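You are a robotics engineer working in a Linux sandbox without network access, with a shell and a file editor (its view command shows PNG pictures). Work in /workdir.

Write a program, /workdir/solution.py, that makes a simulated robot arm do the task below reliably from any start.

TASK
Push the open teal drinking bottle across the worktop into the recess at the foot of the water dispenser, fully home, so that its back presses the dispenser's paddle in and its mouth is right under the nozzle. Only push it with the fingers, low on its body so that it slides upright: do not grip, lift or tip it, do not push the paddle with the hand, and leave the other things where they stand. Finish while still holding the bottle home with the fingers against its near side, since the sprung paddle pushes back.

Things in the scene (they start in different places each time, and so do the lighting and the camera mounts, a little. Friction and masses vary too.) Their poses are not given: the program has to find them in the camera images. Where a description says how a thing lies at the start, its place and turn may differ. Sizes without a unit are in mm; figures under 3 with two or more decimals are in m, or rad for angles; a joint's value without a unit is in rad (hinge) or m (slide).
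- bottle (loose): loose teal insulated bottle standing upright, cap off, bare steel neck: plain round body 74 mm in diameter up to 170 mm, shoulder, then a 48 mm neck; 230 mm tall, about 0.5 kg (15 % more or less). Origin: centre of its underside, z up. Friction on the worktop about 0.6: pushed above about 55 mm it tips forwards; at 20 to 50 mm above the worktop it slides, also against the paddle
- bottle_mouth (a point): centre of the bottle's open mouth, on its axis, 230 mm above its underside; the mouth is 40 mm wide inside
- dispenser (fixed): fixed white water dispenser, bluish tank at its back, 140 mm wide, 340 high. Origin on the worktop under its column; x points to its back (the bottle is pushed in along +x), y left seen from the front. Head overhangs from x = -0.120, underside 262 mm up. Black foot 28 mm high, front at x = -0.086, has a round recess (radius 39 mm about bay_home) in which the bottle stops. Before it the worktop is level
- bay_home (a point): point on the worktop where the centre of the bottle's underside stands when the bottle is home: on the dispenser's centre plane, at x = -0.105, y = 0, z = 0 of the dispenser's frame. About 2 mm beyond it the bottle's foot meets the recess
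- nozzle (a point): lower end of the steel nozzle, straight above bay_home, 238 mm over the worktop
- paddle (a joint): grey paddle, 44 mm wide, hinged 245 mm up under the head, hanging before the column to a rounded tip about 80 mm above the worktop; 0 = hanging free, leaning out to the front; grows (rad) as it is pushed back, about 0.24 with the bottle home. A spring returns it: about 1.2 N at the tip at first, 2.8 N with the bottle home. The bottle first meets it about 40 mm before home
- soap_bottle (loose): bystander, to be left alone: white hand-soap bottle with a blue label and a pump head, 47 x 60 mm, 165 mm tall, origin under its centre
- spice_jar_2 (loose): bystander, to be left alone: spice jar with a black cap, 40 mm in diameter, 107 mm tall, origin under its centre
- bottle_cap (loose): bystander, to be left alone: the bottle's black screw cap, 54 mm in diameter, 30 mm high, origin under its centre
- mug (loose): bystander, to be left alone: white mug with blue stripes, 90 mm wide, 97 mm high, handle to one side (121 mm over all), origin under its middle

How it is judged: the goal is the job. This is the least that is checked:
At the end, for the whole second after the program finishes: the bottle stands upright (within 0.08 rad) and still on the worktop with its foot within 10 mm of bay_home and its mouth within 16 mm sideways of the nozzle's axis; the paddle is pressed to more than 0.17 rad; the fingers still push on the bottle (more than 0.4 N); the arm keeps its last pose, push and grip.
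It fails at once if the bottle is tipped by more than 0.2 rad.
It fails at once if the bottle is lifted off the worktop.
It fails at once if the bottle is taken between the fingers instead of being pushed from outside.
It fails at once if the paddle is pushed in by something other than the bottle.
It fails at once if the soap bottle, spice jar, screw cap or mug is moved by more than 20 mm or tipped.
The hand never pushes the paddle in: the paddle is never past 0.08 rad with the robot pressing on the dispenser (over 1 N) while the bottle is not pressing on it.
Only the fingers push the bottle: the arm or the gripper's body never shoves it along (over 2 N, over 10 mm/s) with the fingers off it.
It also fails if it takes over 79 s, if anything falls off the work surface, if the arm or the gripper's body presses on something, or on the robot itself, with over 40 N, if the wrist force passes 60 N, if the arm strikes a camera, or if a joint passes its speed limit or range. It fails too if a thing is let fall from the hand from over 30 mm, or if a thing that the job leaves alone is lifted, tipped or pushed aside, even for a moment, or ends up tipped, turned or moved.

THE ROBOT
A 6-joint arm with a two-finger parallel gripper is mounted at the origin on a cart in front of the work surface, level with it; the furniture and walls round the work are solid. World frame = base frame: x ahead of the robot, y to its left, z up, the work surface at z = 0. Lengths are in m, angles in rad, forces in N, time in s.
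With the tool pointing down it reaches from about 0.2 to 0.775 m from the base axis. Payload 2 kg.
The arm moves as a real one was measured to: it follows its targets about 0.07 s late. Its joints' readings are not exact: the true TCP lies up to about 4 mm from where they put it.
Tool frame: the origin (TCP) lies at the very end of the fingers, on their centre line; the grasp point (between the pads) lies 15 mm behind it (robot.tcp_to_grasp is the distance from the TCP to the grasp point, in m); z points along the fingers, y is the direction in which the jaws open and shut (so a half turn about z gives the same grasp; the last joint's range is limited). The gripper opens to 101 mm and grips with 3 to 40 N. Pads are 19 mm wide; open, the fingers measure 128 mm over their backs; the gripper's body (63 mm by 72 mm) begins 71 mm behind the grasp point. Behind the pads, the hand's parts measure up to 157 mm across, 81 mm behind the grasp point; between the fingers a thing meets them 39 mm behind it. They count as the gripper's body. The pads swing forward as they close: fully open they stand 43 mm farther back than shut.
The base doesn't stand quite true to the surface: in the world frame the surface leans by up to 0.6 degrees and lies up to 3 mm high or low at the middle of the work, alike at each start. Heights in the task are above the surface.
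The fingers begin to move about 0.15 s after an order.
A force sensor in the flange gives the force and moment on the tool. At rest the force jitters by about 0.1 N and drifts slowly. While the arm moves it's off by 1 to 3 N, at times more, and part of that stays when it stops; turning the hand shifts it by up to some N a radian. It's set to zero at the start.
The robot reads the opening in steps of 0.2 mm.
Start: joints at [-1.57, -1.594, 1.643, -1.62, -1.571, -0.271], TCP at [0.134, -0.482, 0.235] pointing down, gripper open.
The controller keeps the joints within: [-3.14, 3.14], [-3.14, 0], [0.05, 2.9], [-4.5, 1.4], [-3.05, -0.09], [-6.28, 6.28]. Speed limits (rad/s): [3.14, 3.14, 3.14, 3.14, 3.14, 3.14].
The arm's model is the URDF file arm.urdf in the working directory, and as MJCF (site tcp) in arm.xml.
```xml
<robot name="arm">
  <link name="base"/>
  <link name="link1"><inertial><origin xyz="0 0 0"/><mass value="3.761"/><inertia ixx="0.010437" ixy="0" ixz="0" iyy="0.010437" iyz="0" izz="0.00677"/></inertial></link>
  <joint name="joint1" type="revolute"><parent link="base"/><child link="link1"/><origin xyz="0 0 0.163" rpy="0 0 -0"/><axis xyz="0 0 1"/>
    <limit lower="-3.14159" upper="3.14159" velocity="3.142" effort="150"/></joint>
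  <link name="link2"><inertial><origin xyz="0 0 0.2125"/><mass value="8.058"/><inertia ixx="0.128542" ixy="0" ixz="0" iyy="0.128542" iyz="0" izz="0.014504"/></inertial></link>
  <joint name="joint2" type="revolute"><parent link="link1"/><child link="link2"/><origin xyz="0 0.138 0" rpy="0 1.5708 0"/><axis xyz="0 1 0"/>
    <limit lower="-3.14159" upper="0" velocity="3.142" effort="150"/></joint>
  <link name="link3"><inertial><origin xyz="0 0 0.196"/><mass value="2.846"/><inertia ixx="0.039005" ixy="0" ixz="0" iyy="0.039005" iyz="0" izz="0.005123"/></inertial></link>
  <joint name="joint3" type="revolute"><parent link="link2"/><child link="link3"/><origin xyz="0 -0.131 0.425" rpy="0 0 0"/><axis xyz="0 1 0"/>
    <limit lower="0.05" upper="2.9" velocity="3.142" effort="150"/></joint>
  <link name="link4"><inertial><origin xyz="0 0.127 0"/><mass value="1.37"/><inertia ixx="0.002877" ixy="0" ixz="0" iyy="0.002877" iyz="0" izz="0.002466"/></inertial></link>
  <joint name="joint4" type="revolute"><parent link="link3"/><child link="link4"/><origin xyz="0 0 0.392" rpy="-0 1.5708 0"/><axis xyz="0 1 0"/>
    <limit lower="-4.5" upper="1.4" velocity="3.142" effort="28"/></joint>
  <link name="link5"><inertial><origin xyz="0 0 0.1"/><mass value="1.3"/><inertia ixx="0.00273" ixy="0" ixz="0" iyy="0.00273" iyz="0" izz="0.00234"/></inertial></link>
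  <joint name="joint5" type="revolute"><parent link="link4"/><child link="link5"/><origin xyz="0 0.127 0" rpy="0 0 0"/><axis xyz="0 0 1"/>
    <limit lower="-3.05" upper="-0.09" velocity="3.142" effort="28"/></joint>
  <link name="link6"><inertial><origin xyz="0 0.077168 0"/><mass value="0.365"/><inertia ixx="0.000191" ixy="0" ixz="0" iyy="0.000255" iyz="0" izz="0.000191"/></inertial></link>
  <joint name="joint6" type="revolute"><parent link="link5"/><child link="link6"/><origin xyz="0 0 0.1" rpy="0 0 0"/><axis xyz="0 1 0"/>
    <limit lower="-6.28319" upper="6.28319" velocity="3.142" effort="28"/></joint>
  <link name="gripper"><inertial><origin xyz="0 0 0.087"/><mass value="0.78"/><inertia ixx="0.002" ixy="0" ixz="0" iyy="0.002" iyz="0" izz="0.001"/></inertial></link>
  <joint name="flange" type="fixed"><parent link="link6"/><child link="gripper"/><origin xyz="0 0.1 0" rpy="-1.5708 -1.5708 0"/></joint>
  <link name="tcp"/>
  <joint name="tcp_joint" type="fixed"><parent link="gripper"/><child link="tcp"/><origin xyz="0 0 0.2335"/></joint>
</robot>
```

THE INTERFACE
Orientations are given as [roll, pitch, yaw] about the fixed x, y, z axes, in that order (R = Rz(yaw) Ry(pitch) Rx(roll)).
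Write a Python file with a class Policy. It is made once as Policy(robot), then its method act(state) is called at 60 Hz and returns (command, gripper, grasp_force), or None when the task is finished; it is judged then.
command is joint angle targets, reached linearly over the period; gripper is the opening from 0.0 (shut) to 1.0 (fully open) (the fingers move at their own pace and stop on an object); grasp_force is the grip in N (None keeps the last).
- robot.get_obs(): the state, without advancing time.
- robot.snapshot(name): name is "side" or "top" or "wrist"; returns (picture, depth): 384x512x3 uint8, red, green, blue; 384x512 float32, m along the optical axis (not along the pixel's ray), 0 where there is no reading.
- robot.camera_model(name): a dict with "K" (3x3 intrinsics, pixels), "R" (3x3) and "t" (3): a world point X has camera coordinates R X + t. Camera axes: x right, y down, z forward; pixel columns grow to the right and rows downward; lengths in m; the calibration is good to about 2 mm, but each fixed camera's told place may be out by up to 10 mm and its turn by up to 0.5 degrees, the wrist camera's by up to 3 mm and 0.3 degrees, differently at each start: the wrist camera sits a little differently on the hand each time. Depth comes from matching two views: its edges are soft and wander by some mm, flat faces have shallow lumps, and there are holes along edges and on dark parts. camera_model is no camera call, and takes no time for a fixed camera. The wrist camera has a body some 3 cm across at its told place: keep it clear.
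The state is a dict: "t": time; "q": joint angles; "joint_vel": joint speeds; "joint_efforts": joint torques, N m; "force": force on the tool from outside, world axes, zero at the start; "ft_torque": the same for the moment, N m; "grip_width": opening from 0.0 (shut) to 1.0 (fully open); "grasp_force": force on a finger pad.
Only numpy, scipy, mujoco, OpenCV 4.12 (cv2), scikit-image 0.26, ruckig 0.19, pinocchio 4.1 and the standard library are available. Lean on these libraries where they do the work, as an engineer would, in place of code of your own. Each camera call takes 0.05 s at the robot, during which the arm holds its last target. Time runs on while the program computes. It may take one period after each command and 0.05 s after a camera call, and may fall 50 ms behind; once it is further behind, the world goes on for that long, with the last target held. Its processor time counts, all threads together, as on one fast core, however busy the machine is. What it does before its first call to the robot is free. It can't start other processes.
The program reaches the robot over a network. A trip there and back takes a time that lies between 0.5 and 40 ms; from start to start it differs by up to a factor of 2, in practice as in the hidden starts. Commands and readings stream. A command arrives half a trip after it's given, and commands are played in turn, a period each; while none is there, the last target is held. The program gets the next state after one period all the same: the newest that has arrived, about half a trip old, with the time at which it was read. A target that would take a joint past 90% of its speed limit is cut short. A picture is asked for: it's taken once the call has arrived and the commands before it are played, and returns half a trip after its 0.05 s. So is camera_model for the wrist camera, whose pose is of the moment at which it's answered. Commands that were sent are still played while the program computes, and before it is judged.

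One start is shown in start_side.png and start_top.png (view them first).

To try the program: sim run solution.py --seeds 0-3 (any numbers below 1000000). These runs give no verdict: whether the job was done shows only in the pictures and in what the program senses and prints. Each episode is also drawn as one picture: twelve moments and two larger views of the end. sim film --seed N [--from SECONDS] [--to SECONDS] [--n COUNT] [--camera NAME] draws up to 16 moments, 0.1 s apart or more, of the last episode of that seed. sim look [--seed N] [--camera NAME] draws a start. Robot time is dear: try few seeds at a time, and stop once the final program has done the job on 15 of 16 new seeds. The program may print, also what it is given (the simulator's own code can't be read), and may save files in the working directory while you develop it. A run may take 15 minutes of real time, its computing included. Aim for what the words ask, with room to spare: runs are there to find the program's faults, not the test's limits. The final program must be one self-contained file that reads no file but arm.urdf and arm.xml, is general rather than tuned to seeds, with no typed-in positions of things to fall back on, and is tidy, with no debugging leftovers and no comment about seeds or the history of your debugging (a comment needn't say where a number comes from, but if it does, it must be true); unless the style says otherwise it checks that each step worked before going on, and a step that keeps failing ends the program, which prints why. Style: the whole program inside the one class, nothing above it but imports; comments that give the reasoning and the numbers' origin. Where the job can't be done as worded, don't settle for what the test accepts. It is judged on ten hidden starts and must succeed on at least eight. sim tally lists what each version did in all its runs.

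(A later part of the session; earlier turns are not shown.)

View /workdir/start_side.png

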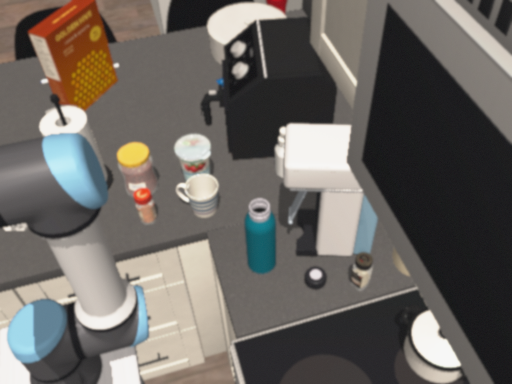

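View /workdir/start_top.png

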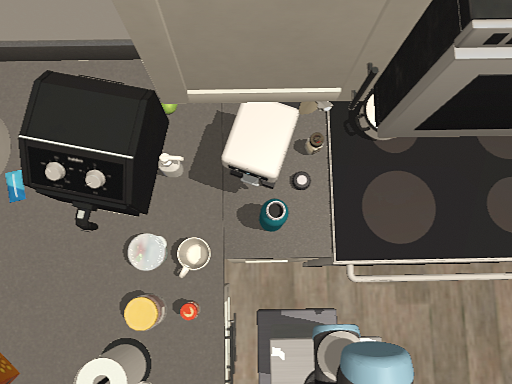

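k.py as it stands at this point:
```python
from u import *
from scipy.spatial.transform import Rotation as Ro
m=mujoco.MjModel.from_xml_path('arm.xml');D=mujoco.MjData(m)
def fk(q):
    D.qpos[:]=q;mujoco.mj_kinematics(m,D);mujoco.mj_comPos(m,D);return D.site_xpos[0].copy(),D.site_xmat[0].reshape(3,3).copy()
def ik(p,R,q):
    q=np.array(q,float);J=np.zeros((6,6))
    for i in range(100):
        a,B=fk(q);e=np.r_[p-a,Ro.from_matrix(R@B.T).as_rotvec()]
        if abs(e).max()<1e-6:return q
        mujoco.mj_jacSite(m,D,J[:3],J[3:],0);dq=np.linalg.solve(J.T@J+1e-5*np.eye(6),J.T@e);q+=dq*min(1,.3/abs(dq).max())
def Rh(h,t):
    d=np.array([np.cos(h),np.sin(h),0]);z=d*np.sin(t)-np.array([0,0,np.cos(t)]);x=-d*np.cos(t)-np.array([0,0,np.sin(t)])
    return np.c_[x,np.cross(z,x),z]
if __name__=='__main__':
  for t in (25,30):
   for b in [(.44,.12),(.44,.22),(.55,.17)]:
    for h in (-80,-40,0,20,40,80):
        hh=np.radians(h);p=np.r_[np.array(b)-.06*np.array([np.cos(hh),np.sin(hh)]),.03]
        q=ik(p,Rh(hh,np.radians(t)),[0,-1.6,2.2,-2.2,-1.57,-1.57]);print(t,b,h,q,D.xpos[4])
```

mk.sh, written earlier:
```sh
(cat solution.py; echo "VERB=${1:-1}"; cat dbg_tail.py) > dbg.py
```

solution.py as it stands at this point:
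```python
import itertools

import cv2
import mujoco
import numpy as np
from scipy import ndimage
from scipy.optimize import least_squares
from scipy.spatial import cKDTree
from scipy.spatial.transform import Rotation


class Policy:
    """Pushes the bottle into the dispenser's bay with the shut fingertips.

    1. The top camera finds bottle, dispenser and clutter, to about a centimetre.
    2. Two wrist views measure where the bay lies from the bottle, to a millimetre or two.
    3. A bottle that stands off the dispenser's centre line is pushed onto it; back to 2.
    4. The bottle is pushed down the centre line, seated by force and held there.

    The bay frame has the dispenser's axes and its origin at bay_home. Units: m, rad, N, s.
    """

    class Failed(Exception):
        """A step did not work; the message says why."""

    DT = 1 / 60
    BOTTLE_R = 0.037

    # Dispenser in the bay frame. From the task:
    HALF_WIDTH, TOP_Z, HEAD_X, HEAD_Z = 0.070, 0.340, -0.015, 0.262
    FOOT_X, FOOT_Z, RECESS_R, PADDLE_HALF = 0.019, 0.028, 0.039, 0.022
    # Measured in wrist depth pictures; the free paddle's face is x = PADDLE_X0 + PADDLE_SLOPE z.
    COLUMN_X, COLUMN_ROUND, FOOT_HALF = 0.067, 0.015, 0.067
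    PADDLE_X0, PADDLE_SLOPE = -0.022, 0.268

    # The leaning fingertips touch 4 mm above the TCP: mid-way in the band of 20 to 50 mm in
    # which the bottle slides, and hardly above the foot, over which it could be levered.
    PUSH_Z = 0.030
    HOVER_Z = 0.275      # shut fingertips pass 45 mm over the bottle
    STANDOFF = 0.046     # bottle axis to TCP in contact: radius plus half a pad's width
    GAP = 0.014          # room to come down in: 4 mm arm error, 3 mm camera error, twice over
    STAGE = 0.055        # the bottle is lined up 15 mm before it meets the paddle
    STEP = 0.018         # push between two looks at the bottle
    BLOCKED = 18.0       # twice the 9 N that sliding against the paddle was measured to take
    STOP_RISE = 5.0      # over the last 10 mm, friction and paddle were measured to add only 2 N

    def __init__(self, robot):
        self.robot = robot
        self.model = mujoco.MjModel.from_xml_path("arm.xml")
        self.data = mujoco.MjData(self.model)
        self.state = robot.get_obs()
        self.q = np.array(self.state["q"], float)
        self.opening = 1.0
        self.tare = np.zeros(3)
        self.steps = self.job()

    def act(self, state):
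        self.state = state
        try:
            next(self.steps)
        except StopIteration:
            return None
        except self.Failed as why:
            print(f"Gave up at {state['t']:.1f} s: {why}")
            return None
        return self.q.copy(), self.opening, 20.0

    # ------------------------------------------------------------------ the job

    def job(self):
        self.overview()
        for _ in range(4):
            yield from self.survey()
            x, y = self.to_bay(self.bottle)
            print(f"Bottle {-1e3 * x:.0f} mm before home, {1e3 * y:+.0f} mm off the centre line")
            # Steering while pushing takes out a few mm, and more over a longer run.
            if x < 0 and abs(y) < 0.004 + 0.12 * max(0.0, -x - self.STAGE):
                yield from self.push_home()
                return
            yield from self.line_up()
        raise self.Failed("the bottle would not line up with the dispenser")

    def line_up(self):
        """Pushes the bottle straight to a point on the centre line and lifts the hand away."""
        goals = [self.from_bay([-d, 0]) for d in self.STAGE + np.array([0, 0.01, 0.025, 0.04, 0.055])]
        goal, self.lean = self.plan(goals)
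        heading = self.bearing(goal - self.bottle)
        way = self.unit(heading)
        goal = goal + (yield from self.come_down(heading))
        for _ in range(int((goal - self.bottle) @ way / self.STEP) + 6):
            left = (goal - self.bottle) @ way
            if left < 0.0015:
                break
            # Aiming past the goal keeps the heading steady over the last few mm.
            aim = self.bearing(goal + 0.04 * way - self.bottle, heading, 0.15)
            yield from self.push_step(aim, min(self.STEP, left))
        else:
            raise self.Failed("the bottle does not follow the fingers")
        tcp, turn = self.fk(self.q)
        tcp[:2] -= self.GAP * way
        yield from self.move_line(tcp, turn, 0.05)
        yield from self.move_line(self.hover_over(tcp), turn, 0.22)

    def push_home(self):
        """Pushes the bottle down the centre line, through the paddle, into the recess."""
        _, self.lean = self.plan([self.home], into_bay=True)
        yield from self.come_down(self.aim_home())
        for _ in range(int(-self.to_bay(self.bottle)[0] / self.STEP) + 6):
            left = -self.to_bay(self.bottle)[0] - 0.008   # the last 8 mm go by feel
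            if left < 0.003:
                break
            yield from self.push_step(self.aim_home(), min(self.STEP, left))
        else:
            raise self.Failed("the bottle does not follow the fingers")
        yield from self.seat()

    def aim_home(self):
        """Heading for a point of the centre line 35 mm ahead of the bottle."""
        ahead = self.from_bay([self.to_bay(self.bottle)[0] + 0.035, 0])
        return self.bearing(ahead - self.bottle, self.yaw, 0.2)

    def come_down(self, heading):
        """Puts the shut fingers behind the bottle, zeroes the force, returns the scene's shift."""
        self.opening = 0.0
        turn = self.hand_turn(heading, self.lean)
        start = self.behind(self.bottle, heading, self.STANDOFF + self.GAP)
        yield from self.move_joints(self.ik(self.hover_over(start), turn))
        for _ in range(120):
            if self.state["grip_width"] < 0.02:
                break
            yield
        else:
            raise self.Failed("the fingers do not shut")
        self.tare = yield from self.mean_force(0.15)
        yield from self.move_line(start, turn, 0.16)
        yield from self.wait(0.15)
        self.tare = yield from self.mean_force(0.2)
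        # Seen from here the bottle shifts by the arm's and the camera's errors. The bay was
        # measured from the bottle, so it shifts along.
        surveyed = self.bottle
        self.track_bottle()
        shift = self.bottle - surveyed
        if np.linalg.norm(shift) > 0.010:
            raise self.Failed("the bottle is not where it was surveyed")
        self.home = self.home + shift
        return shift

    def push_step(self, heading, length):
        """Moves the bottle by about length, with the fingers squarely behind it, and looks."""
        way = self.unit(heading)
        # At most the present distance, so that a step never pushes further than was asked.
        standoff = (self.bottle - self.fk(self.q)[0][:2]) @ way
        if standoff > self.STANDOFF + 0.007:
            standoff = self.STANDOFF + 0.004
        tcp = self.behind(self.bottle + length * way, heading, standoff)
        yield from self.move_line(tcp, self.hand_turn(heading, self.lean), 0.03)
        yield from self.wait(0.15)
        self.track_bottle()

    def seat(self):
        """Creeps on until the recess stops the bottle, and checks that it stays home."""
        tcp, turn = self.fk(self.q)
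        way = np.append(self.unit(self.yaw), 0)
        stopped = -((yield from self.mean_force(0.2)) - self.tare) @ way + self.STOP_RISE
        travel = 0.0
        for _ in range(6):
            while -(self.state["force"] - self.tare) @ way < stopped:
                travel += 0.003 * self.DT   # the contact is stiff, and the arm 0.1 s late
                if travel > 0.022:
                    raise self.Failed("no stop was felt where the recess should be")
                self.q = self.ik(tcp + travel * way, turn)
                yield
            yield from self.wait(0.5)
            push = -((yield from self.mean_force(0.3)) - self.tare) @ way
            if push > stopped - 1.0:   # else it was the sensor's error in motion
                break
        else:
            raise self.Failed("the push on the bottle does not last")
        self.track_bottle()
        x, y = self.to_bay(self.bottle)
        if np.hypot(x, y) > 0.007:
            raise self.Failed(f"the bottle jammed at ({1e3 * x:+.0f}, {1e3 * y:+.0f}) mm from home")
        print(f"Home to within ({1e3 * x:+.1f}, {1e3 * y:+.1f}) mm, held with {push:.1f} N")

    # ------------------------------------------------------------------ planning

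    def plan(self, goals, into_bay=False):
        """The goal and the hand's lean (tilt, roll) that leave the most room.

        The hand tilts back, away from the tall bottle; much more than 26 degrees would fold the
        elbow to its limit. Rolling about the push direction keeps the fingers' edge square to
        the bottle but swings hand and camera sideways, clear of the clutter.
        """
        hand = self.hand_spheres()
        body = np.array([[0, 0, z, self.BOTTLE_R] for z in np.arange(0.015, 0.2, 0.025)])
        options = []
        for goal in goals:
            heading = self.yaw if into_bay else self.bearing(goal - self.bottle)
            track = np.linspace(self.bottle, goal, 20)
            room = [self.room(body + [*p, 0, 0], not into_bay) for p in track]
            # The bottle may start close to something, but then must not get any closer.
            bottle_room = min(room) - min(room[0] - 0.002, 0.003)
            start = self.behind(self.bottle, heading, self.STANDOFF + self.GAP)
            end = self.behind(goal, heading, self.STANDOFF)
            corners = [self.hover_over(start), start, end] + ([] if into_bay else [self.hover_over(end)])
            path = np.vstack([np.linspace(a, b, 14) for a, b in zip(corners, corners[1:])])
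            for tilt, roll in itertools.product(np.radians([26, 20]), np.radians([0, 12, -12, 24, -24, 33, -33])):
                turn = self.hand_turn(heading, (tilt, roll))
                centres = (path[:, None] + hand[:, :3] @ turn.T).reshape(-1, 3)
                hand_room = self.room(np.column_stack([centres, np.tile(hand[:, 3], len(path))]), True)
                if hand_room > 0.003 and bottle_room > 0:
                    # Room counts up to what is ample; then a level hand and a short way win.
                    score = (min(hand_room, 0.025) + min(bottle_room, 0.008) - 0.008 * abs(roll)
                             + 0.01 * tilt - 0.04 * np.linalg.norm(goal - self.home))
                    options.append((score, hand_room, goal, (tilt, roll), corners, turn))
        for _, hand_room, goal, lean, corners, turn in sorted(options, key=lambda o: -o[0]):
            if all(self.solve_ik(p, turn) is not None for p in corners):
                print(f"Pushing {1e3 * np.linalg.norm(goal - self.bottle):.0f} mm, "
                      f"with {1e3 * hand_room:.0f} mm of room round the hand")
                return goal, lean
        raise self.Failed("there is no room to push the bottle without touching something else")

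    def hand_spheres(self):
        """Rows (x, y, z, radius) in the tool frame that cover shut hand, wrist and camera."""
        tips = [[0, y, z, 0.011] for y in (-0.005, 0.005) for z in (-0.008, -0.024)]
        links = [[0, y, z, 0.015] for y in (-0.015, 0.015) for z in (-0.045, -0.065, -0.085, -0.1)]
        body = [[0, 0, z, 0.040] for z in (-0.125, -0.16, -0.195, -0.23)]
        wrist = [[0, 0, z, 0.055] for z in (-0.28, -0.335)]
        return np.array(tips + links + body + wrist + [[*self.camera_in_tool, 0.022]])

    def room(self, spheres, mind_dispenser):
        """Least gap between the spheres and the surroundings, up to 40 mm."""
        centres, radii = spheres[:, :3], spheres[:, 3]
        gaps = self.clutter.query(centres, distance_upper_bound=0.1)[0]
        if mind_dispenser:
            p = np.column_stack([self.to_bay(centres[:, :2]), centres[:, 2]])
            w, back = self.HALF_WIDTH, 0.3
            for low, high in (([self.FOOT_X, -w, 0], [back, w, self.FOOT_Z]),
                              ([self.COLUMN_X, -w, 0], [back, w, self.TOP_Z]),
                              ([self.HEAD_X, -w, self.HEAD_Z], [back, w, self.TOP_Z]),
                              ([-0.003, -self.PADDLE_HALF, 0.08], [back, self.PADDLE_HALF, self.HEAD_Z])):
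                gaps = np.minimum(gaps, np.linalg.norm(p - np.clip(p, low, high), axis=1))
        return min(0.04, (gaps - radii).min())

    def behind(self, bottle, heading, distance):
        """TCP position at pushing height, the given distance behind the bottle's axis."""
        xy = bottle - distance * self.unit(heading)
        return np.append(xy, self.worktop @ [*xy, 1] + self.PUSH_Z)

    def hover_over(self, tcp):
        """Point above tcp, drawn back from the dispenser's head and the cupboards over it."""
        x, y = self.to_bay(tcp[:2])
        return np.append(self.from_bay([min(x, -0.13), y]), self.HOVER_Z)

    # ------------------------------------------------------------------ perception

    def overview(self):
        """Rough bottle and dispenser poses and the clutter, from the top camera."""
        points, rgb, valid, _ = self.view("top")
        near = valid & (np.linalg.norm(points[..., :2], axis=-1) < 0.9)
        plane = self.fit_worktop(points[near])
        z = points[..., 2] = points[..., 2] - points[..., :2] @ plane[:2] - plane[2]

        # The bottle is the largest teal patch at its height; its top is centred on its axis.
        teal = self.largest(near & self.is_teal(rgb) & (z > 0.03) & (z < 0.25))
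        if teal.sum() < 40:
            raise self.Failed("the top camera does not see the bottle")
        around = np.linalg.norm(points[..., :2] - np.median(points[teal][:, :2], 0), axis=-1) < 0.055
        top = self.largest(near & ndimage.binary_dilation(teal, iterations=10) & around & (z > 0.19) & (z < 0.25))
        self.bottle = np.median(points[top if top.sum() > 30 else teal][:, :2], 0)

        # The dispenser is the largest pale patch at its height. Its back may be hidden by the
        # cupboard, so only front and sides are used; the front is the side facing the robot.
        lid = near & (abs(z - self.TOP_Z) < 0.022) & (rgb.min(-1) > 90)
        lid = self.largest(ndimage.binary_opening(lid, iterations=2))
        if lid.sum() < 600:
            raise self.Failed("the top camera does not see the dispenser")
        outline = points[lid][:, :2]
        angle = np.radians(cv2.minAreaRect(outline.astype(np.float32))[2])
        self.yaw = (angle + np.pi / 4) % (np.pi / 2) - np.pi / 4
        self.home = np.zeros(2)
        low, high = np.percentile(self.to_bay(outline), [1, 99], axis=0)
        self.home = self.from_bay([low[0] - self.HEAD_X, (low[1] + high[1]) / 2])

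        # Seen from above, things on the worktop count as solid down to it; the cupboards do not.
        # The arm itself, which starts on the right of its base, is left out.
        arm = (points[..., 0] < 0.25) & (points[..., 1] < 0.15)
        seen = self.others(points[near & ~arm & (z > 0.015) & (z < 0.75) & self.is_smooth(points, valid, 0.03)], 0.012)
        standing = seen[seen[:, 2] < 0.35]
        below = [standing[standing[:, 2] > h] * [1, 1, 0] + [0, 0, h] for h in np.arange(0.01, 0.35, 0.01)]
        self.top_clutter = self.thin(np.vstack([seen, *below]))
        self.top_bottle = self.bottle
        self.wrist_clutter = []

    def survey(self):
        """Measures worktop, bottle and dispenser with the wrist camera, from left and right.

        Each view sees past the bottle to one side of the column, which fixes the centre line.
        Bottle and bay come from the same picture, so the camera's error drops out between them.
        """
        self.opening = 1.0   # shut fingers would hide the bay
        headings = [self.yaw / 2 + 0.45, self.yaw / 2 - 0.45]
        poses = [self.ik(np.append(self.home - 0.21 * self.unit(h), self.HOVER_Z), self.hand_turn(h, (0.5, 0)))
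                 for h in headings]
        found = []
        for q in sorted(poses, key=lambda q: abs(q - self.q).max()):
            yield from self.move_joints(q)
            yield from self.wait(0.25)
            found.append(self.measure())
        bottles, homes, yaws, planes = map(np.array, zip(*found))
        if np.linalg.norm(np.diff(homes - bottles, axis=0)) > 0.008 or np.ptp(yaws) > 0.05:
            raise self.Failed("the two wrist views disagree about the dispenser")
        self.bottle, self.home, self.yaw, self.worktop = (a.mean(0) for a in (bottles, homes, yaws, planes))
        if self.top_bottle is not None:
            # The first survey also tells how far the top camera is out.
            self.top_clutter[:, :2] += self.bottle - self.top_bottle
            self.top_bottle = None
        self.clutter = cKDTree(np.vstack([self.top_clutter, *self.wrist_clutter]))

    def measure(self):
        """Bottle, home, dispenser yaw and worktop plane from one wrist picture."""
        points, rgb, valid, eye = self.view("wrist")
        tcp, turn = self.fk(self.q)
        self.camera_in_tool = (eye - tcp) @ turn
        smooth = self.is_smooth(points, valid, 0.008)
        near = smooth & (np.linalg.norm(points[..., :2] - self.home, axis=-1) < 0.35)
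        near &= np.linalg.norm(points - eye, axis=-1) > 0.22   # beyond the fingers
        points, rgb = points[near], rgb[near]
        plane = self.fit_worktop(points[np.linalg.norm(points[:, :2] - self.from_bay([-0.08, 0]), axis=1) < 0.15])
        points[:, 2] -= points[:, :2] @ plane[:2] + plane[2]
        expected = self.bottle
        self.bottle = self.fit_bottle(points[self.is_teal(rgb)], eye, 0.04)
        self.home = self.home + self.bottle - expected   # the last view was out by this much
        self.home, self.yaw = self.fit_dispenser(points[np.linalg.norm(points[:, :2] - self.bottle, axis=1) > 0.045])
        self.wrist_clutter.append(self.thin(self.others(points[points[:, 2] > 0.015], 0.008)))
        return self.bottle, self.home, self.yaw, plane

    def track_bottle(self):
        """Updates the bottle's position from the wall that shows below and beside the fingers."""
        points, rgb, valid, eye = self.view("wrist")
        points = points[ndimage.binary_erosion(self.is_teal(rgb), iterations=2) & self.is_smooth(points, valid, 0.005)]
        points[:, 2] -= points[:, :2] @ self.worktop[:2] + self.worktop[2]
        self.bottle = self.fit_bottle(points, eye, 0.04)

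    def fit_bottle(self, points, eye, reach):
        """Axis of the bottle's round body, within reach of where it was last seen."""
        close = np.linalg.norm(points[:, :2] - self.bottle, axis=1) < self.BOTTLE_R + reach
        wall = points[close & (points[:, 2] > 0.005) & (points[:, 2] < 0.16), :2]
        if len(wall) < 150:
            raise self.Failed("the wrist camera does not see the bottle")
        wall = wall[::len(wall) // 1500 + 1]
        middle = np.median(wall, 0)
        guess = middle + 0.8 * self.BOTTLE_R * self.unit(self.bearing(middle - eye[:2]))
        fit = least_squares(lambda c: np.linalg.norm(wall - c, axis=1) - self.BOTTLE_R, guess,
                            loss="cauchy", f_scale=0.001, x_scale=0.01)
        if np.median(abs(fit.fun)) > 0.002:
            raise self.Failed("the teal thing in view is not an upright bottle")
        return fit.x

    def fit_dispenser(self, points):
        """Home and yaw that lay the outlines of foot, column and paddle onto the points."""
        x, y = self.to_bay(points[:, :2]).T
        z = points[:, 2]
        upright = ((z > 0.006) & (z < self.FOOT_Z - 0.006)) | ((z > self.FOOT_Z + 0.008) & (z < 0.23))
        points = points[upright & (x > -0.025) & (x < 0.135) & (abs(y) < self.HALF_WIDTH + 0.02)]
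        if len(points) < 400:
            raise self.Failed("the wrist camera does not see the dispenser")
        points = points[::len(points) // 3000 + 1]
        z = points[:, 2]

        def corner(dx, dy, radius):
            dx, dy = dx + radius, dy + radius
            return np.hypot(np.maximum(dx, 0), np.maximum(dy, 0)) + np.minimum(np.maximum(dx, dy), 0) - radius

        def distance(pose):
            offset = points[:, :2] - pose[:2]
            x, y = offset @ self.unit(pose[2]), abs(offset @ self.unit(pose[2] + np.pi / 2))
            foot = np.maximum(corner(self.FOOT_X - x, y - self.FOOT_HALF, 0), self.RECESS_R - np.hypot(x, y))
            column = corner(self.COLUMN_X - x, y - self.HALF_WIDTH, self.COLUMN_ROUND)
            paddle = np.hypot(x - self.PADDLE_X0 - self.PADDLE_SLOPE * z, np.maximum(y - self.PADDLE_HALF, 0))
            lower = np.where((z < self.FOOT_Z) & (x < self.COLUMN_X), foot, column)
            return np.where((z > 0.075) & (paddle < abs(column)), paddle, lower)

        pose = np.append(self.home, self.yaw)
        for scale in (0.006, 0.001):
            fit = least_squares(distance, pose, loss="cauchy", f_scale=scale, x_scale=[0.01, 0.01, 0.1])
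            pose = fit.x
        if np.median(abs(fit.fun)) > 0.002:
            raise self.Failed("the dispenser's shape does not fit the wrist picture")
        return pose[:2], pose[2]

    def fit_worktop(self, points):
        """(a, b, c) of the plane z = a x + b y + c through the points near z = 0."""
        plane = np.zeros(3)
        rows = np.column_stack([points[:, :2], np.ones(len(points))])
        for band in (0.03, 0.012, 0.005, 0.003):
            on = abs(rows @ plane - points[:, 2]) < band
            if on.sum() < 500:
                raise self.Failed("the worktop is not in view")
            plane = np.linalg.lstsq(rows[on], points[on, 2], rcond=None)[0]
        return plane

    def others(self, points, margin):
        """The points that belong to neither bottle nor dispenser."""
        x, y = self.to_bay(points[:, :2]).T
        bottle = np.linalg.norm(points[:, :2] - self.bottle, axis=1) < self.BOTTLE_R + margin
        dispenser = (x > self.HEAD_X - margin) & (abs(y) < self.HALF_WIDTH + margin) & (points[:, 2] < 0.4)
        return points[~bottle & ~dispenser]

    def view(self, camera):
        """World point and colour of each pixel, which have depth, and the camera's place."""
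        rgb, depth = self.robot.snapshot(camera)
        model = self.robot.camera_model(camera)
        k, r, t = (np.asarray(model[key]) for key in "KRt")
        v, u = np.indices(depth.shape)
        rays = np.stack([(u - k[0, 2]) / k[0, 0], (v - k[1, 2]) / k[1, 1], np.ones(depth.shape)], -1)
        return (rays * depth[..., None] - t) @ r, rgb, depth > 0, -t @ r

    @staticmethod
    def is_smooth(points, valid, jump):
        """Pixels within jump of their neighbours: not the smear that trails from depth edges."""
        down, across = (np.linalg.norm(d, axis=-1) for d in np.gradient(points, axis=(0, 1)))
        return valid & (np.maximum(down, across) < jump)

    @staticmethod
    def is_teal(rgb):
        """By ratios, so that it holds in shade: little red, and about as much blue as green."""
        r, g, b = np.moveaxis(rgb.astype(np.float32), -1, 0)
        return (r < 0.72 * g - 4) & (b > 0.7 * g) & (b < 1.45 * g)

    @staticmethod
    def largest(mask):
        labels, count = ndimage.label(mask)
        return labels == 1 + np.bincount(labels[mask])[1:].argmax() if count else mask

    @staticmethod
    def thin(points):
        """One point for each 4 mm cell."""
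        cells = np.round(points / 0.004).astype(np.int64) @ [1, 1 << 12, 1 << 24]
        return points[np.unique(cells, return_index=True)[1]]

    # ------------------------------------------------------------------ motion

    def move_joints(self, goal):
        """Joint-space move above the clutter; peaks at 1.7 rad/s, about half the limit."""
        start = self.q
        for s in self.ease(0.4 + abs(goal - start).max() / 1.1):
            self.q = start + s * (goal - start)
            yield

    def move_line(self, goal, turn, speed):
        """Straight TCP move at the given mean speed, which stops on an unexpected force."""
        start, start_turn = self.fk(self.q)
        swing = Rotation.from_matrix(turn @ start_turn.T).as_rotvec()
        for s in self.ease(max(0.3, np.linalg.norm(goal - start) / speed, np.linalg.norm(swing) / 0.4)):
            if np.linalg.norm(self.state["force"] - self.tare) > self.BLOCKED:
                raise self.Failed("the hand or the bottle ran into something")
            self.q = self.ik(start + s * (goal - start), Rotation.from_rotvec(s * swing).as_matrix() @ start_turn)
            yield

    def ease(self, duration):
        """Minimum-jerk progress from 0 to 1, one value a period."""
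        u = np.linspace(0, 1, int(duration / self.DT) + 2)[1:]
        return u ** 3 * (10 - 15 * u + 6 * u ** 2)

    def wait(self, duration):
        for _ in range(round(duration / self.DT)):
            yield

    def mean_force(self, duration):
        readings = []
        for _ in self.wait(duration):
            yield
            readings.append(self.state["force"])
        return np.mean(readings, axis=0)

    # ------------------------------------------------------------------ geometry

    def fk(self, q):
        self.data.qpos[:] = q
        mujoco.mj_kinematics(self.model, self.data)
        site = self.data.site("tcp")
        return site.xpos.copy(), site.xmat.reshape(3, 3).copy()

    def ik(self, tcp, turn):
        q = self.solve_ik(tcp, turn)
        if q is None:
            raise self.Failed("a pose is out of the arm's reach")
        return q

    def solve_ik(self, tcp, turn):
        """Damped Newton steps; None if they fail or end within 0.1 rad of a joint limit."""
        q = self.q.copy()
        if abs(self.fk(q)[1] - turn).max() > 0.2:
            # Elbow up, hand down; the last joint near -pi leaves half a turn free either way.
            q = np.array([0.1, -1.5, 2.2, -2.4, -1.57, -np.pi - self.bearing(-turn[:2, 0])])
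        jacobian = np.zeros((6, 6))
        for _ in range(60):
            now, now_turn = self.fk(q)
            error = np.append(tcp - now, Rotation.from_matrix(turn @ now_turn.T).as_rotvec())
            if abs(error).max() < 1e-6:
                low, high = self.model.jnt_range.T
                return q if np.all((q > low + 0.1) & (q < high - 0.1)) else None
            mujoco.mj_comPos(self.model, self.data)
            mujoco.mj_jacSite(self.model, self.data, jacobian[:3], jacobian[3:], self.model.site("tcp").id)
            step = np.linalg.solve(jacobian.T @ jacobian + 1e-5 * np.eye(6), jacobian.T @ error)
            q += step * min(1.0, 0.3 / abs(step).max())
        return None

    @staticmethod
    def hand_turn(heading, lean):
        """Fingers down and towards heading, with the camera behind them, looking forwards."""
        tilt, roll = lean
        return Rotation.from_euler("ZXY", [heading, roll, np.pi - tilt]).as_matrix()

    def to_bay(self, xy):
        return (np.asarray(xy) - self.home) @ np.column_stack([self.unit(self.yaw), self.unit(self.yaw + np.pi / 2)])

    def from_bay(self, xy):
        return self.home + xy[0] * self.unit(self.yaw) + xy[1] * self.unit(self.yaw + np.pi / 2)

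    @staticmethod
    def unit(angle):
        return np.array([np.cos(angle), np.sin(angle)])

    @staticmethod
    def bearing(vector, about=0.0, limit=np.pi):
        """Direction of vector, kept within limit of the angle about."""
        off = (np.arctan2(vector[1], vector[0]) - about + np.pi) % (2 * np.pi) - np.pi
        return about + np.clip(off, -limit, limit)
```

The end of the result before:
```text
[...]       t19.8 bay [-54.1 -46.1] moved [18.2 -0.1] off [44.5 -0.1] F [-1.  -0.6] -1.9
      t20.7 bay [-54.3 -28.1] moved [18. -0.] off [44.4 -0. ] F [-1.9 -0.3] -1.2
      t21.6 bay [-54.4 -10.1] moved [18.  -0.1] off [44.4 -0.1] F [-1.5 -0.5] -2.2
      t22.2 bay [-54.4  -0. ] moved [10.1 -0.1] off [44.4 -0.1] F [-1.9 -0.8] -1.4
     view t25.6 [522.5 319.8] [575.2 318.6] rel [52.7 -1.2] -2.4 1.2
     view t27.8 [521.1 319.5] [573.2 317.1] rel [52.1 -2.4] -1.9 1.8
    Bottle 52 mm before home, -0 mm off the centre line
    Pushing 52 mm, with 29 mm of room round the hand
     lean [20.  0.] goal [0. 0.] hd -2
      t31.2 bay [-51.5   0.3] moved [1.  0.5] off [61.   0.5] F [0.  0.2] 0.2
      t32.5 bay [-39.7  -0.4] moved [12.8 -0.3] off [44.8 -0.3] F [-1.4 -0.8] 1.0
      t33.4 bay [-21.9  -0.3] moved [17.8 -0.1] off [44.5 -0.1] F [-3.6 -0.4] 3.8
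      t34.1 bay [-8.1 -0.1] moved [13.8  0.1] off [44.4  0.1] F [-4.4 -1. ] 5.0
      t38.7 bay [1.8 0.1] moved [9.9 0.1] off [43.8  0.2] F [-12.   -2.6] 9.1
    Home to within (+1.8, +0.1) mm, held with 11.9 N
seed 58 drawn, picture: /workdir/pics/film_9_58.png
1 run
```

```bash
cd /workdir; sim film --seed 61 --from 1.2 --to 1.92 --n 8 --camera top; python3 -c "
from k import *
d=pickle.load(open('d/r2.pk','rb'));F=np.array(d['f']);n=np.linalg.norm(F[:,7:10],axis=1)
for r in F[n>14][:30]: print(r[0].round(2),fk(r[1:7])[0],r[1:7],r[7:10])
for r in F[:200:12]: print(r[0].round(2),fk(r[1:7])[0],r[1:7],r[7:10])
"
```

View /workdir/pics/film_8_61.png

```text
picture: /workdir/pics/part_0_61.png
2.07 [0.5103 0.2006 0.2612] [ 0.3595 -1.5192  1.5988 -1.7681 -1.9572 -1.5595] [  63.4452 -137.9706  -11.6706]
37.94 [0.5325 0.3197 0.0316] [ 0.4007 -1.2834  1.998  -2.6044 -1.7133 -2.7346] [-10.9668  -1.9062   8.681 ]
37.96 [0.5326 0.3197 0.0316] [ 0.4007 -1.2834  1.9978 -2.6043 -1.7133 -2.7347] [-11.3068  -1.8413   9.2433]
37.98 [0.5326 0.3197 0.0316] [ 0.4007 -1.2833  1.9978 -2.6042 -1.7133 -2.7347] [-11.8521  -1.9903   9.6735]
37.99 [0.5326 0.3197 0.0316] [ 0.4007 -1.2833  1.9977 -2.6042 -1.7133 -2.7347] [-12.1088  -2.0099   9.7266]
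38.01 [0.5326 0.3197 0.0316] [ 0.4007 -1.2833  1.9977 -2.6041 -1.7133 -2.7347] [-12.0458  -2.1771   9.6358]
38.02 [0.5326 0.3197 0.0316] [ 0.4007 -1.2833  1.9977 -2.6041 -1.7133 -2.7347] [-11.9973  -2.1339   9.8808]
38.04 [0.5326 0.3197 0.0316] [ 0.4007 -1.2833  1.9977 -2.6041 -1.7133 -2.7347] [-12.2291  -2.1156   9.6741]
38.06 [0.5326 0.3197 0.0316] [ 0.4007 -1.2833  1.9977 -2.6041 -1.7133 -2.7347] [-11.9917  -2.2844   9.8073]
38.08 [0.5326 0.3197 0.0316] [ 0.4007 -1.2833  1.9977 -2.6041 -1.7133 -2.7347] [-12.3214  -2.0131   9.6388]
38.09 [0.5326 0.3197 0.0316] [ 0.4007 -1.2833  1.9977 -2.6041 -1.7133 -2.7347] [-11.9074  -2.2136   9.8619]
38.11 [0.5326 0.3197 0.0316] [ 0.4007 -1.2833  1.9977 -2.6041 -1.7133 -2.7347] [-11.9901  -2.3297   9.6173]
38.12 [0.5326 0.3197 0.0316] [ 0.4007 -1.2833  1.9977 -2.6041 -1.7133 -2.7347] [-12.0467  -2.3498   9.3989]
38.14 [0.5326 0.3197 0.0316] [ 0.4007 -1.2833  1.9977 -2.6041 -1.7133 -2.7347] [-12.1538  -2.2665   9.67  ]
38.16 [0.5326 0.3197 0.0316] [ 0.4007 -1.2833  1.9977 -2.6041 -1.7133 -2.7347] [-11.9284  -2.3245   9.51  ]
38.17 [0.5326 0.3197 0.0316] [ 0.4006 -1.2833  1.9977 -2.6041 -1.7134 -2.7347] [-11.911   -2.2374   9.6801]
38.19 [0.5326 0.3197 0.0316] [ 0.4007 -1.2833  1.9978 -2.6041 -1.7134 -2.7347] [-12.2749  -2.2526   9.6396]
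38.21 [0.5326 0.3197 0.0316] [ 0.4007 -1.2833  1.9977 -2.6041 -1.7133 -2.7347] [-11.7884  -2.3803   9.6522]
38.22 [0.5326 0.3197 0.0316] [ 0.4007 -1.2833  1.9977 -2.6041 -1.7134 -2.7347] [-11.9143  -2.3552   9.3565]
38.24 [0.5326 0.3197 0.0316] [ 0.4007 -1.2833  1.9977 -2.6041 -1.7133 -2.7347] [-12.0635  -2.0579   9.5879]
38.26 [0.5326 0.3197 0.0316] [ 0.4007 -1.2833  1.9977 -2.6041 -1.7134 -2.7348] [-12.0098  -2.3077   9.6828]
38.28 [0.5326 0.3197 0.0316] [ 0.4007 -1.2833  1.9977 -2.6041 -1.7133 -2.7347] [-11.819   -2.1878   9.5839]
38.29 [0.5326 0.3197 0.0316] [ 0.4007 -1.2833  1.9977 -2.6041 -1.7133 -2.7347] [-11.8115  -2.1417   9.748 ]
38.31 [0.5326 0.3197 0.0316] [ 0.4007 -1.2833  1.9977 -2.6041 -1.7133 -2.7347] [-12.1268  -2.2369   9.5342]
38.33 [0.5326 0.3197 0.0316] [ 0.4007 -1.2833  1.9977 -2.6041 -1.7133 -2.7348] [-11.9745  -2.2083   9.2881]
38.34 [0.5326 0.3197 0.0316] [ 0.4007 -1.2833  1.9977 -2.6041 -1.7134 -2.7347] [-12.0765  -2.2472   9.7284]
38.36 [0.5326 0.3197 0.0316] [ 0.4007 -1.2833  1.9977 -2.6041 -1.7133 -2.7347] [-11.9151  -2.0956   9.6553]
38.38 [0.5326 0.3197 0.0316] [ 0.4007 -1.2833  1.9978 -2.6041 -1.7133 -2.7347] [-11.7645  -2.1988   9.7022]
38.39 [0.5326 0.3197 0.0316] [ 0.4007 -1.2833  1.9977 -2.6041 -1.7134 -2.7347] [-11.8229  -2.2518   9.3952]
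38.41 [0.5326 0.3197 0.0316] [ 0.4007 -1.2832  1.9977 -2.6041 -1.7133 -2.7347] [-12.0009  -2.2935   9.7159]
0.0 [ 0.1343 -0.4816  0.235 ] [-1.5703 -1.5939  1.6434 -1.6203 -1.5708 -0.2713] [0. 0. 0.]
0.42 [ 0.135  -0.4815  0.235 ] [-1.5685 -1.5938  1.6434 -1.6204 -1.5712 -0.2726] [0.2402 0.0728 0.4644]
0.62 [ 0.1476 -0.4783  0.235 ] [-1.5379 -1.5926  1.6427 -1.6228 -1.5774 -0.2934] [-1.401  -0.0899  0.0287]
0.82 [ 0.1869 -0.4663  0.2351] [-1.4419 -1.5888  1.6404 -1.6302 -1.5966 -0.3577] [-0.0426 -0.5026  0.406 ]
1.02 [ 0.2564 -0.436   0.2357] [-1.2659 -1.5819  1.6363 -1.6437 -1.6317 -0.4754] [ 1.4093 -0.6372  0.1258]
1.22 [ 0.3478 -0.3747  0.2373] [-1.0136 -1.5721  1.6305 -1.6631 -1.6818 -0.6439] [2.7928 1.634  1.7967]
1.42 [ 0.441  -0.2731  0.2404] [-0.7028 -1.56    1.6232 -1.6869 -1.7435 -0.8514] [ 5.0581  3.8405 -0.0422]
1.62 [ 0.5103 -0.1343  0.2454] [-0.3607 -1.5467  1.6153 -1.7131 -1.8115 -1.0797] [ 2.8559  5.9414 -0.8941]
1.82 [0.5368 0.0225 0.2519] [-0.0191 -1.5336  1.6074 -1.7392 -1.8794 -1.3078] [ 0.1582 10.4492 -0.7613]
2.02 [0.5195 0.1693 0.2592] [ 0.2905 -1.5218  1.6002 -1.7628 -1.9409 -1.5145] [-1.8993 10.0654 -2.2713]
2.22 [0.4758 0.2835 0.2659] [ 0.5409 -1.5123  1.5945 -1.782  -1.9906 -1.6817] [-3.9962  8.8433 -1.55  ]
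2.42 [0.4302 0.3572 0.2711] [ 0.7152 -1.5057  1.5905 -1.7953 -2.0252 -1.7979] [-6.9001  9.9944 -2.1501]
2.62 [0.4007 0.3941 0.274 ] [ 0.8091 -1.5021  1.5883 -1.8024 -2.044  -1.8608] [-6.8714  6.886  -0.9056]
2.82 [0.3908 0.4051 0.275 ] [ 0.8385 -1.5009  1.5876 -1.8047 -2.0499 -1.8807] [-5.6749  7.5327 -2.1101]
3.02 [0.3903 0.4056 0.275 ] [ 0.8399 -1.5008  1.5875 -1.8048 -2.0504 -1.8819] [-5.0724  6.1974 -1.5582]
3.32 [0.3904 0.4055 0.275 ] [ 0.8395 -1.5011  1.5878 -1.805  -2.05   -1.8826] [-5.8256  6.4886 -1.8118]
3.52 [0.3915 0.3996 0.2748] [ 0.8237 -1.5141  1.5992 -1.8101 -2.0362 -1.9162] [-6.4525  7.7528 -1.686 ]
```

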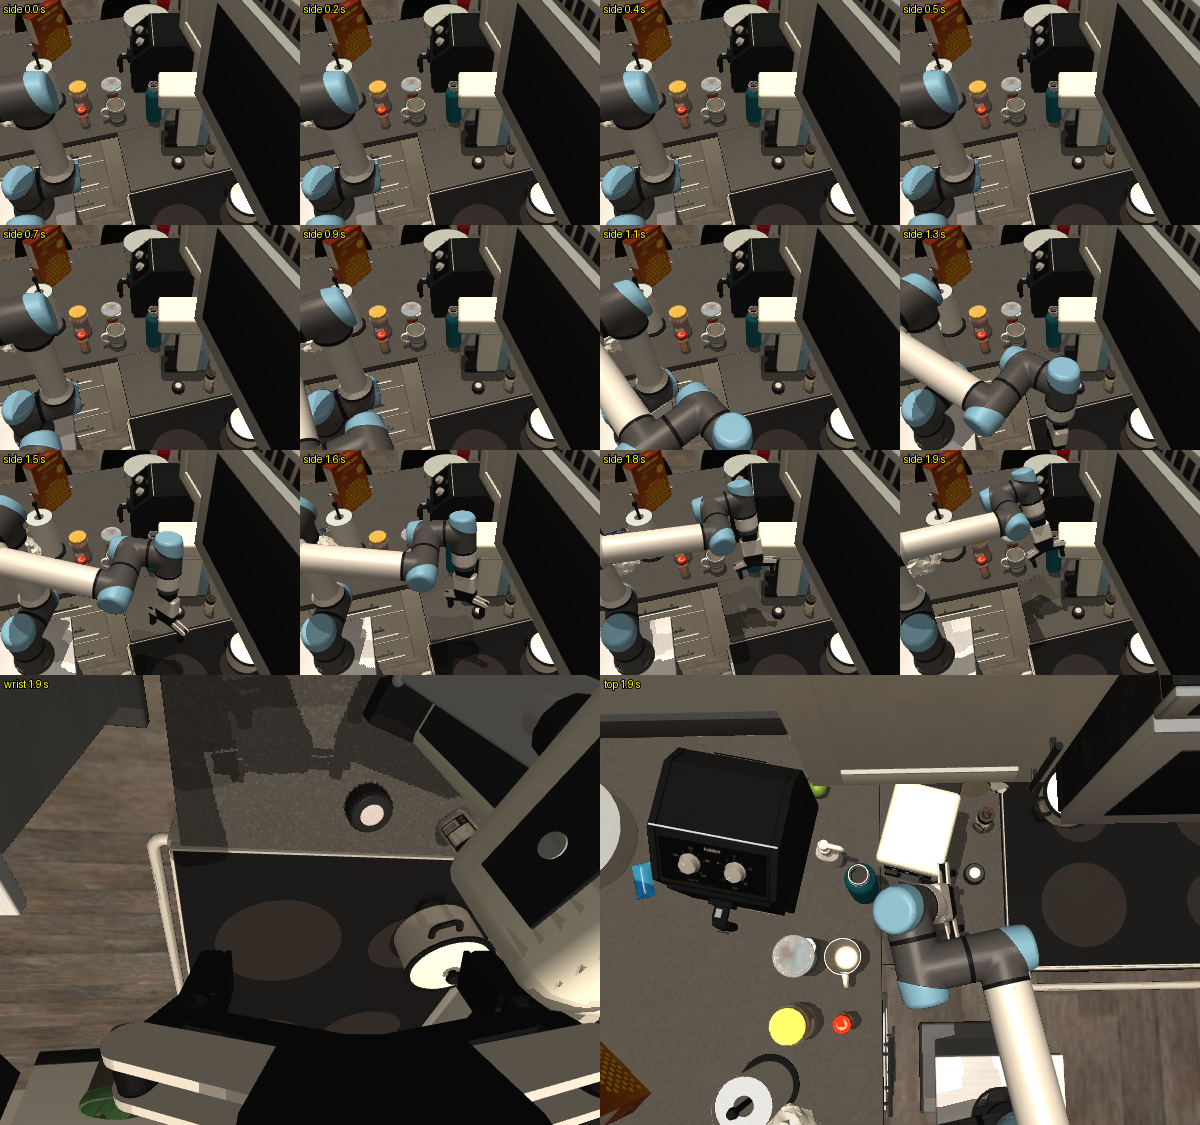

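```bash
cd /workdir; python3 - <<'E'
s=open('solution.py').read()
s=s.replace("""        self.overview()
        for _ in range(4):""","""        self.overview()
        yield from self.swing_in()
        for _ in range(4):""")
a=s.index("        headings = [self.yaw / 2");b=s.index("            yield from self.wait(0.25)")
s=s[:a]+"""        headings = self.yaw / 2 + np.array([0.45, -0.45])
        poses = [(np.append(self.home - 0.21 * self.unit(h), self.LOOK_Z), self.hand_turn(h, (0.5, 0)))
                 for h in headings]
        here = self.fk(self.q)[0]
        found = []
        for tcp, turn in sorted(poses, key=lambda pose: np.linalg.norm(pose[0] - here)):
            yield from self.fly(tcp, turn)
"""+s[b:]
s=s.replace("yield from self.move_joints(self.ik(self.hover_over(start), turn))","yield from self.fly(self.hover_over(start), turn)")
s=s.replace("""    HOVER_Z = 0.275 ""","""    LOOK_Z = 0.310       # open fingers stand 43 mm back, so they clear even the dispenser's top
    HOVER_Z = 0.275 """)
a=s.index("    def move_joints");b=s.index("    def move_line")
s=s[:a]+'''    def swing_in(self):
        """Swings the arm round to the front, drawn in to stay over the aisle, clear of everything."""
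        start = self.q
        goal = self.ik(np.array([0.38, 0.0, self.LOOK_Z]), self.hand_turn(0.45, (0.4, 0)))
        for s in self.ease(abs(goal - start).max() / 1.1):   # peaks at 2/3 of the speed limit
            self.q = start + s * (goal - start)
            yield

    def fly(self, goal, turn):
        """Move above the bottle. It is straight, as an arc would bulge towards the dispenser."""
        self.tare = yield from self.mean_force(0.15)   # turning the hand shifts the sensor's zero
        yield from self.move_line(goal, turn, 0.22)

'''+s[b:]
s=s.replace("np.linalg.norm(swing) / 0.4)","np.linalg.norm(swing) / 0.7)")
s=s.replace("""                if hand_room > 0.003 and bottle_room > 0:""","""                down = centres[:14 * len(hand)]
                beside = np.linalg.norm(down[:, :2] - self.bottle, axis=1) - self.BOTTLE_R
                to_bottle = np.hypot(np.maximum(beside, 0), np.maximum(down[:, 2] - 0.23, 0)) - np.tile(hand[:, 3], 14)
                if hand_room > 0.003 and bottle_room > 0 and to_bottle.min() > 0.008:""")
open('solution.py','w').write(s)
E
sh mk.sh 0; sim run dbg.py --seeds 61; sim run dbg.py --seeds 59;sim run dbg.py --seeds 42
```

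```text
seed 61: ran (8.66 s, 0.46 s of it while the program computed)
  peaks (forces smoothed over 0.04 s; joint_speed as a share of its limit): {'wrist_N': 1.99, 'joint_speed': 0.76}
  printed:
    log 3
    top [569.9 323.7] [575.9 214.8] -16.7
     view t5.0 [574.2 330.3] [577.4 217.8] rel [   3.2 -112.5] -16.2 2.0
     view t6.8 [572.2 326.3] [574.9 214.2] rel [   2.7 -112.1] -16.4 2.6
    Bottle 34 mm before home, +107 mm off the centre line
    Gave up at 6.8 s: there is no room to push the bottle without touching something else
seed 61 drawn, picture: /workdir/pics/film_10_61.png
1 run
seed 59: ran (38.56 s, 0.47 s of it while the program computed)
  peaks (forces smoothed over 0.04 s; joint_speed as a share of its limit): {'wrist_N': 16.78, 'joint_speed': 0.9}
  printed:
    log 4
    top [519.5 300. ] [563.  145.4] 10.6
     view t4.6 [535.2 308.6] [569.3 150.4] rel [  34.  -158.2] 10.6 0.6
     view t6.5 [532.1 305.9] [566.5 147.6] rel [  34.3 -158.3] 10.6 0.7
    Bottle 4 mm before home, +162 mm off the centre line
    Pushing 170 mm, with 12 mm of room round the hand
     lean [20. 24.] goal [-55.  -0.] hd -97
     view t23.9 [506.4 138. ] [566.4 148.3] rel [60.  10.3] 10.3 -0.7
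     view t25.7 [509.3 140.3] [569.1 150.9] rel [59.8 10.5] 10.6 -0.6
    Bottle 61 mm before home, +1 mm off the centre line
    Pushing 61 mm, with 40 mm of room round the hand
     lean [26.  0.] goal [0. 0.] hd 10
    Home to within (+1.8, -0.5) mm, held with 13.0 N
seed 59 drawn, picture: /workdir/pics/film_11_59.png
1 run
seed 42: ran (8.28 s, 0.35 s of it while the program computed)
  peaks (forces smoothed over 0.04 s; joint_speed as a share of its limit): {'wrist_N': 2.32, 'joint_speed': 0.86}
  printed:
    log 5
    top [514.5 300. ] [588.7 190.1] 3.0
     view t4.7 [517.1 306. ] [587.9 193.5] rel [  70.8 -112.5] 3.3 0.7
     view t6.6 [515.1 303.8] [585.9 191.8] rel [  70.8 -111.9] 3.1 1.6
    Bottle 64 mm before home, +116 mm off the centre line
    Gave up at 6.6 s: there is no room to push the bottle without touching something else
seed 42 drawn, picture: /workdir/pics/film_12_42.png
1 run
```

```bash
cd /workdir; cat > off.py <<'E'
from k import *
import sys,importlib
from solution import Policy
def load(n):
    d=pickle.load(open(f'd/r{n}.pk','rb'));V=d['v'];cur=[0]
    class R:
        get_obs=lambda:dict(q=V[0][2])
        snapshot=lambda n:V[cur[0]][1][0]
        camera_model=lambda n:V[cur[0]][1][1]
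    p=Policy(R);p.overview()
    def fly(*a):
        cur[0]+=1;p.q=V[cur[0]][2];yield
    p.fly=fly
    for _ in p.survey():pass
    return p
def pic(p):
    P=p.clutter.data;P=P[P[:,2]<.45];e=np.eye(3)
    H=cv2.applyColorMap(np.clip(P[:,2]/.35*255,0,255).astype(np.uint8)[:,None],cv2.COLORMAP_TURBO)[:,0,::-1]
    o=ortho(P,H,e[0],e[1],e[2],(.25,.8),(-.05,.6),1100).copy()
    px=lambda x:(int((x[0]-.25)*1100),int((.6-x[1])*1100))
    cv2.circle(o,px(p.bottle),41,(255,255,0),1);cv2.circle(o,px(p.home),41,(255,255,255),1)
    cv2.polylines(o,[np.array([px(p.from_bay(c)) for c in [(.019,.07),(.2,.07),(.2,-.07),(.019,-.07)]])],True,(255,255,255))
    return o
if __name__=='__main__':
    cv2.imwrite('m.png',np.hstack([pic(load(n)) for n in sys.argv[1:]]))
E
python3 off.py 1 3 5; python3 -c "
from k import *
F=np.array(pickle.load(open('d/r4.pk','rb'))['f']);v=np.diff(F[:,10:16],axis=0)*60
for r,w in list(zip(F,v))[::6]:
  if abs(w).max()>1.9: print(r[0].round(2),fk(r[10:16])[0],r[10:16],w)
"
```

View /workdir/m.png

```text
1.7 [ 0.2856 -0.3474  0.2711] [-1.2845 -1.7971  1.7487 -1.5765 -1.445  -1.6444] [ 0.4043 -0.2875  0.1491  0.0619  0.1781 -1.9427]
1.8 [ 0.3021 -0.3242  0.2754] [-1.2435 -1.8263  1.7639 -1.5703 -1.4269 -1.8414] [ 0.4172 -0.2967  0.1538  0.0638  0.1837 -2.0047]
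1.9 [ 0.3175 -0.2995  0.2796] [-1.2014 -1.8562  1.7794 -1.5638 -1.4084 -2.0437] [ 0.4252 -0.3024  0.1568  0.0651  0.1873 -2.0431]
2.0 [ 0.3315 -0.2738  0.2835] [-1.1587 -1.8866  1.7951 -1.5573 -1.3896 -2.2488] [ 0.4282 -0.3045  0.1579  0.0655  0.1886 -2.0574]
2.1 [ 0.3439 -0.2474  0.2872] [-1.1159 -1.917   1.8109 -1.5508 -1.3707 -2.4543] [ 0.4261 -0.303   0.1571  0.0652  0.1876 -2.0472]
2.2 [ 0.3546 -0.2207  0.2907] [-1.0736 -1.9471  1.8265 -1.5443 -1.3521 -2.6578] [ 0.4189 -0.2979  0.1544  0.0641  0.1845 -2.0127]
2.3 [ 0.3634 -0.1942  0.2938] [-1.0322 -1.9766  1.8418 -1.5379 -1.3338 -2.8568] [ 0.4068 -0.2893  0.15    0.0623  0.1792 -1.9546]
5.27 [0.3805 0.0655 0.31  ] [-0.599  -2.3057  2.0581 -1.61   -1.1554 -4.0811] [ 1.1915 -0.1969  0.2703 -0.9526 -0.6124  2.2039]
5.37 [0.3785 0.0861 0.31  ] [-0.4536 -2.3168  2.0838 -1.7171 -1.2368 -3.8297] [ 1.8193  0.0484  0.2126 -1.1861 -1.1205  2.8997]
5.47 [0.3763 0.1106 0.31  ] [-0.2505 -2.2968  2.0982 -1.8333 -1.3702 -3.523 ] [ 2.2499  0.4166  0.0267 -1.0408 -1.5856  3.2068]
5.57 [0.3739 0.1367 0.31  ] [-0.024  -2.242   2.0909 -1.9185 -1.5358 -3.2057] [ 2.1846  0.6977 -0.211  -0.551  -1.6631  3.0484]
5.67 [0.3715 0.162  0.31  ] [ 0.1774 -2.1672  2.0616 -1.9517 -1.6913 -2.918 ] [ 1.7305  0.7804 -0.3848 -0.0542 -1.3524  2.597 ]
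5.77 [0.3695 0.1842 0.31  ] [ 0.3275 -2.0916  2.02   -1.9434 -1.8084 -2.6822] [ 1.1856  0.694  -0.4351  0.2279 -0.9159  2.0047]
24.55 [0.3719 0.1811 0.31  ] [ 0.2955 -2.1046  2.029  -1.953  -1.7793 -2.7439] [-1.4257 -0.7524  0.4355 -0.1365  1.117  -2.2905]
24.65 [0.3741 0.1577 0.31  ] [ 0.1305 -2.1817  2.069  -1.9522 -1.6499 -2.9959] [-1.9476 -0.765   0.3239  0.254   1.5199 -2.816 ]
24.75 [0.3765 0.1318 0.31  ] [-0.0798 -2.2525  2.093  -1.905  -1.4884 -3.2933] [-2.247  -0.5877  0.1095  0.7802  1.6723 -3.1398]
24.85 [0.3789 0.106  0.31  ] [-0.3013 -2.2979  2.0941 -1.8093 -1.3295 -3.6088] [-2.0698 -0.248  -0.1175  1.1379  1.3922 -3.0865]
24.95 [0.3811 0.0826 0.31  ] [-0.4867 -2.3081  2.0758 -1.6942 -1.2116 -3.8994] [-1.512   0.0779 -0.247   1.0918  0.8721 -2.5747]
26.14 [0.392  0.0521 0.3055] [-0.6472 -2.2446  2.0334 -1.5795 -1.1247 -4.2324] [ 1.477   0.1642  0.3709 -1.5441 -0.6169  2.5008]
26.24 [0.4076 0.0769 0.2955] [-0.4599 -2.2097  2.0704 -1.7632 -1.216  -3.9268] [ 2.212   0.6292  0.2768 -1.9618 -1.2714  3.4542]
26.34 [0.4256 0.1054 0.284 ] [-0.2515 -2.1353  2.0845 -1.9319 -1.3472 -3.6077] [ 1.6835  0.7739 -0.027  -1.1776 -1.1747  2.5399]
```

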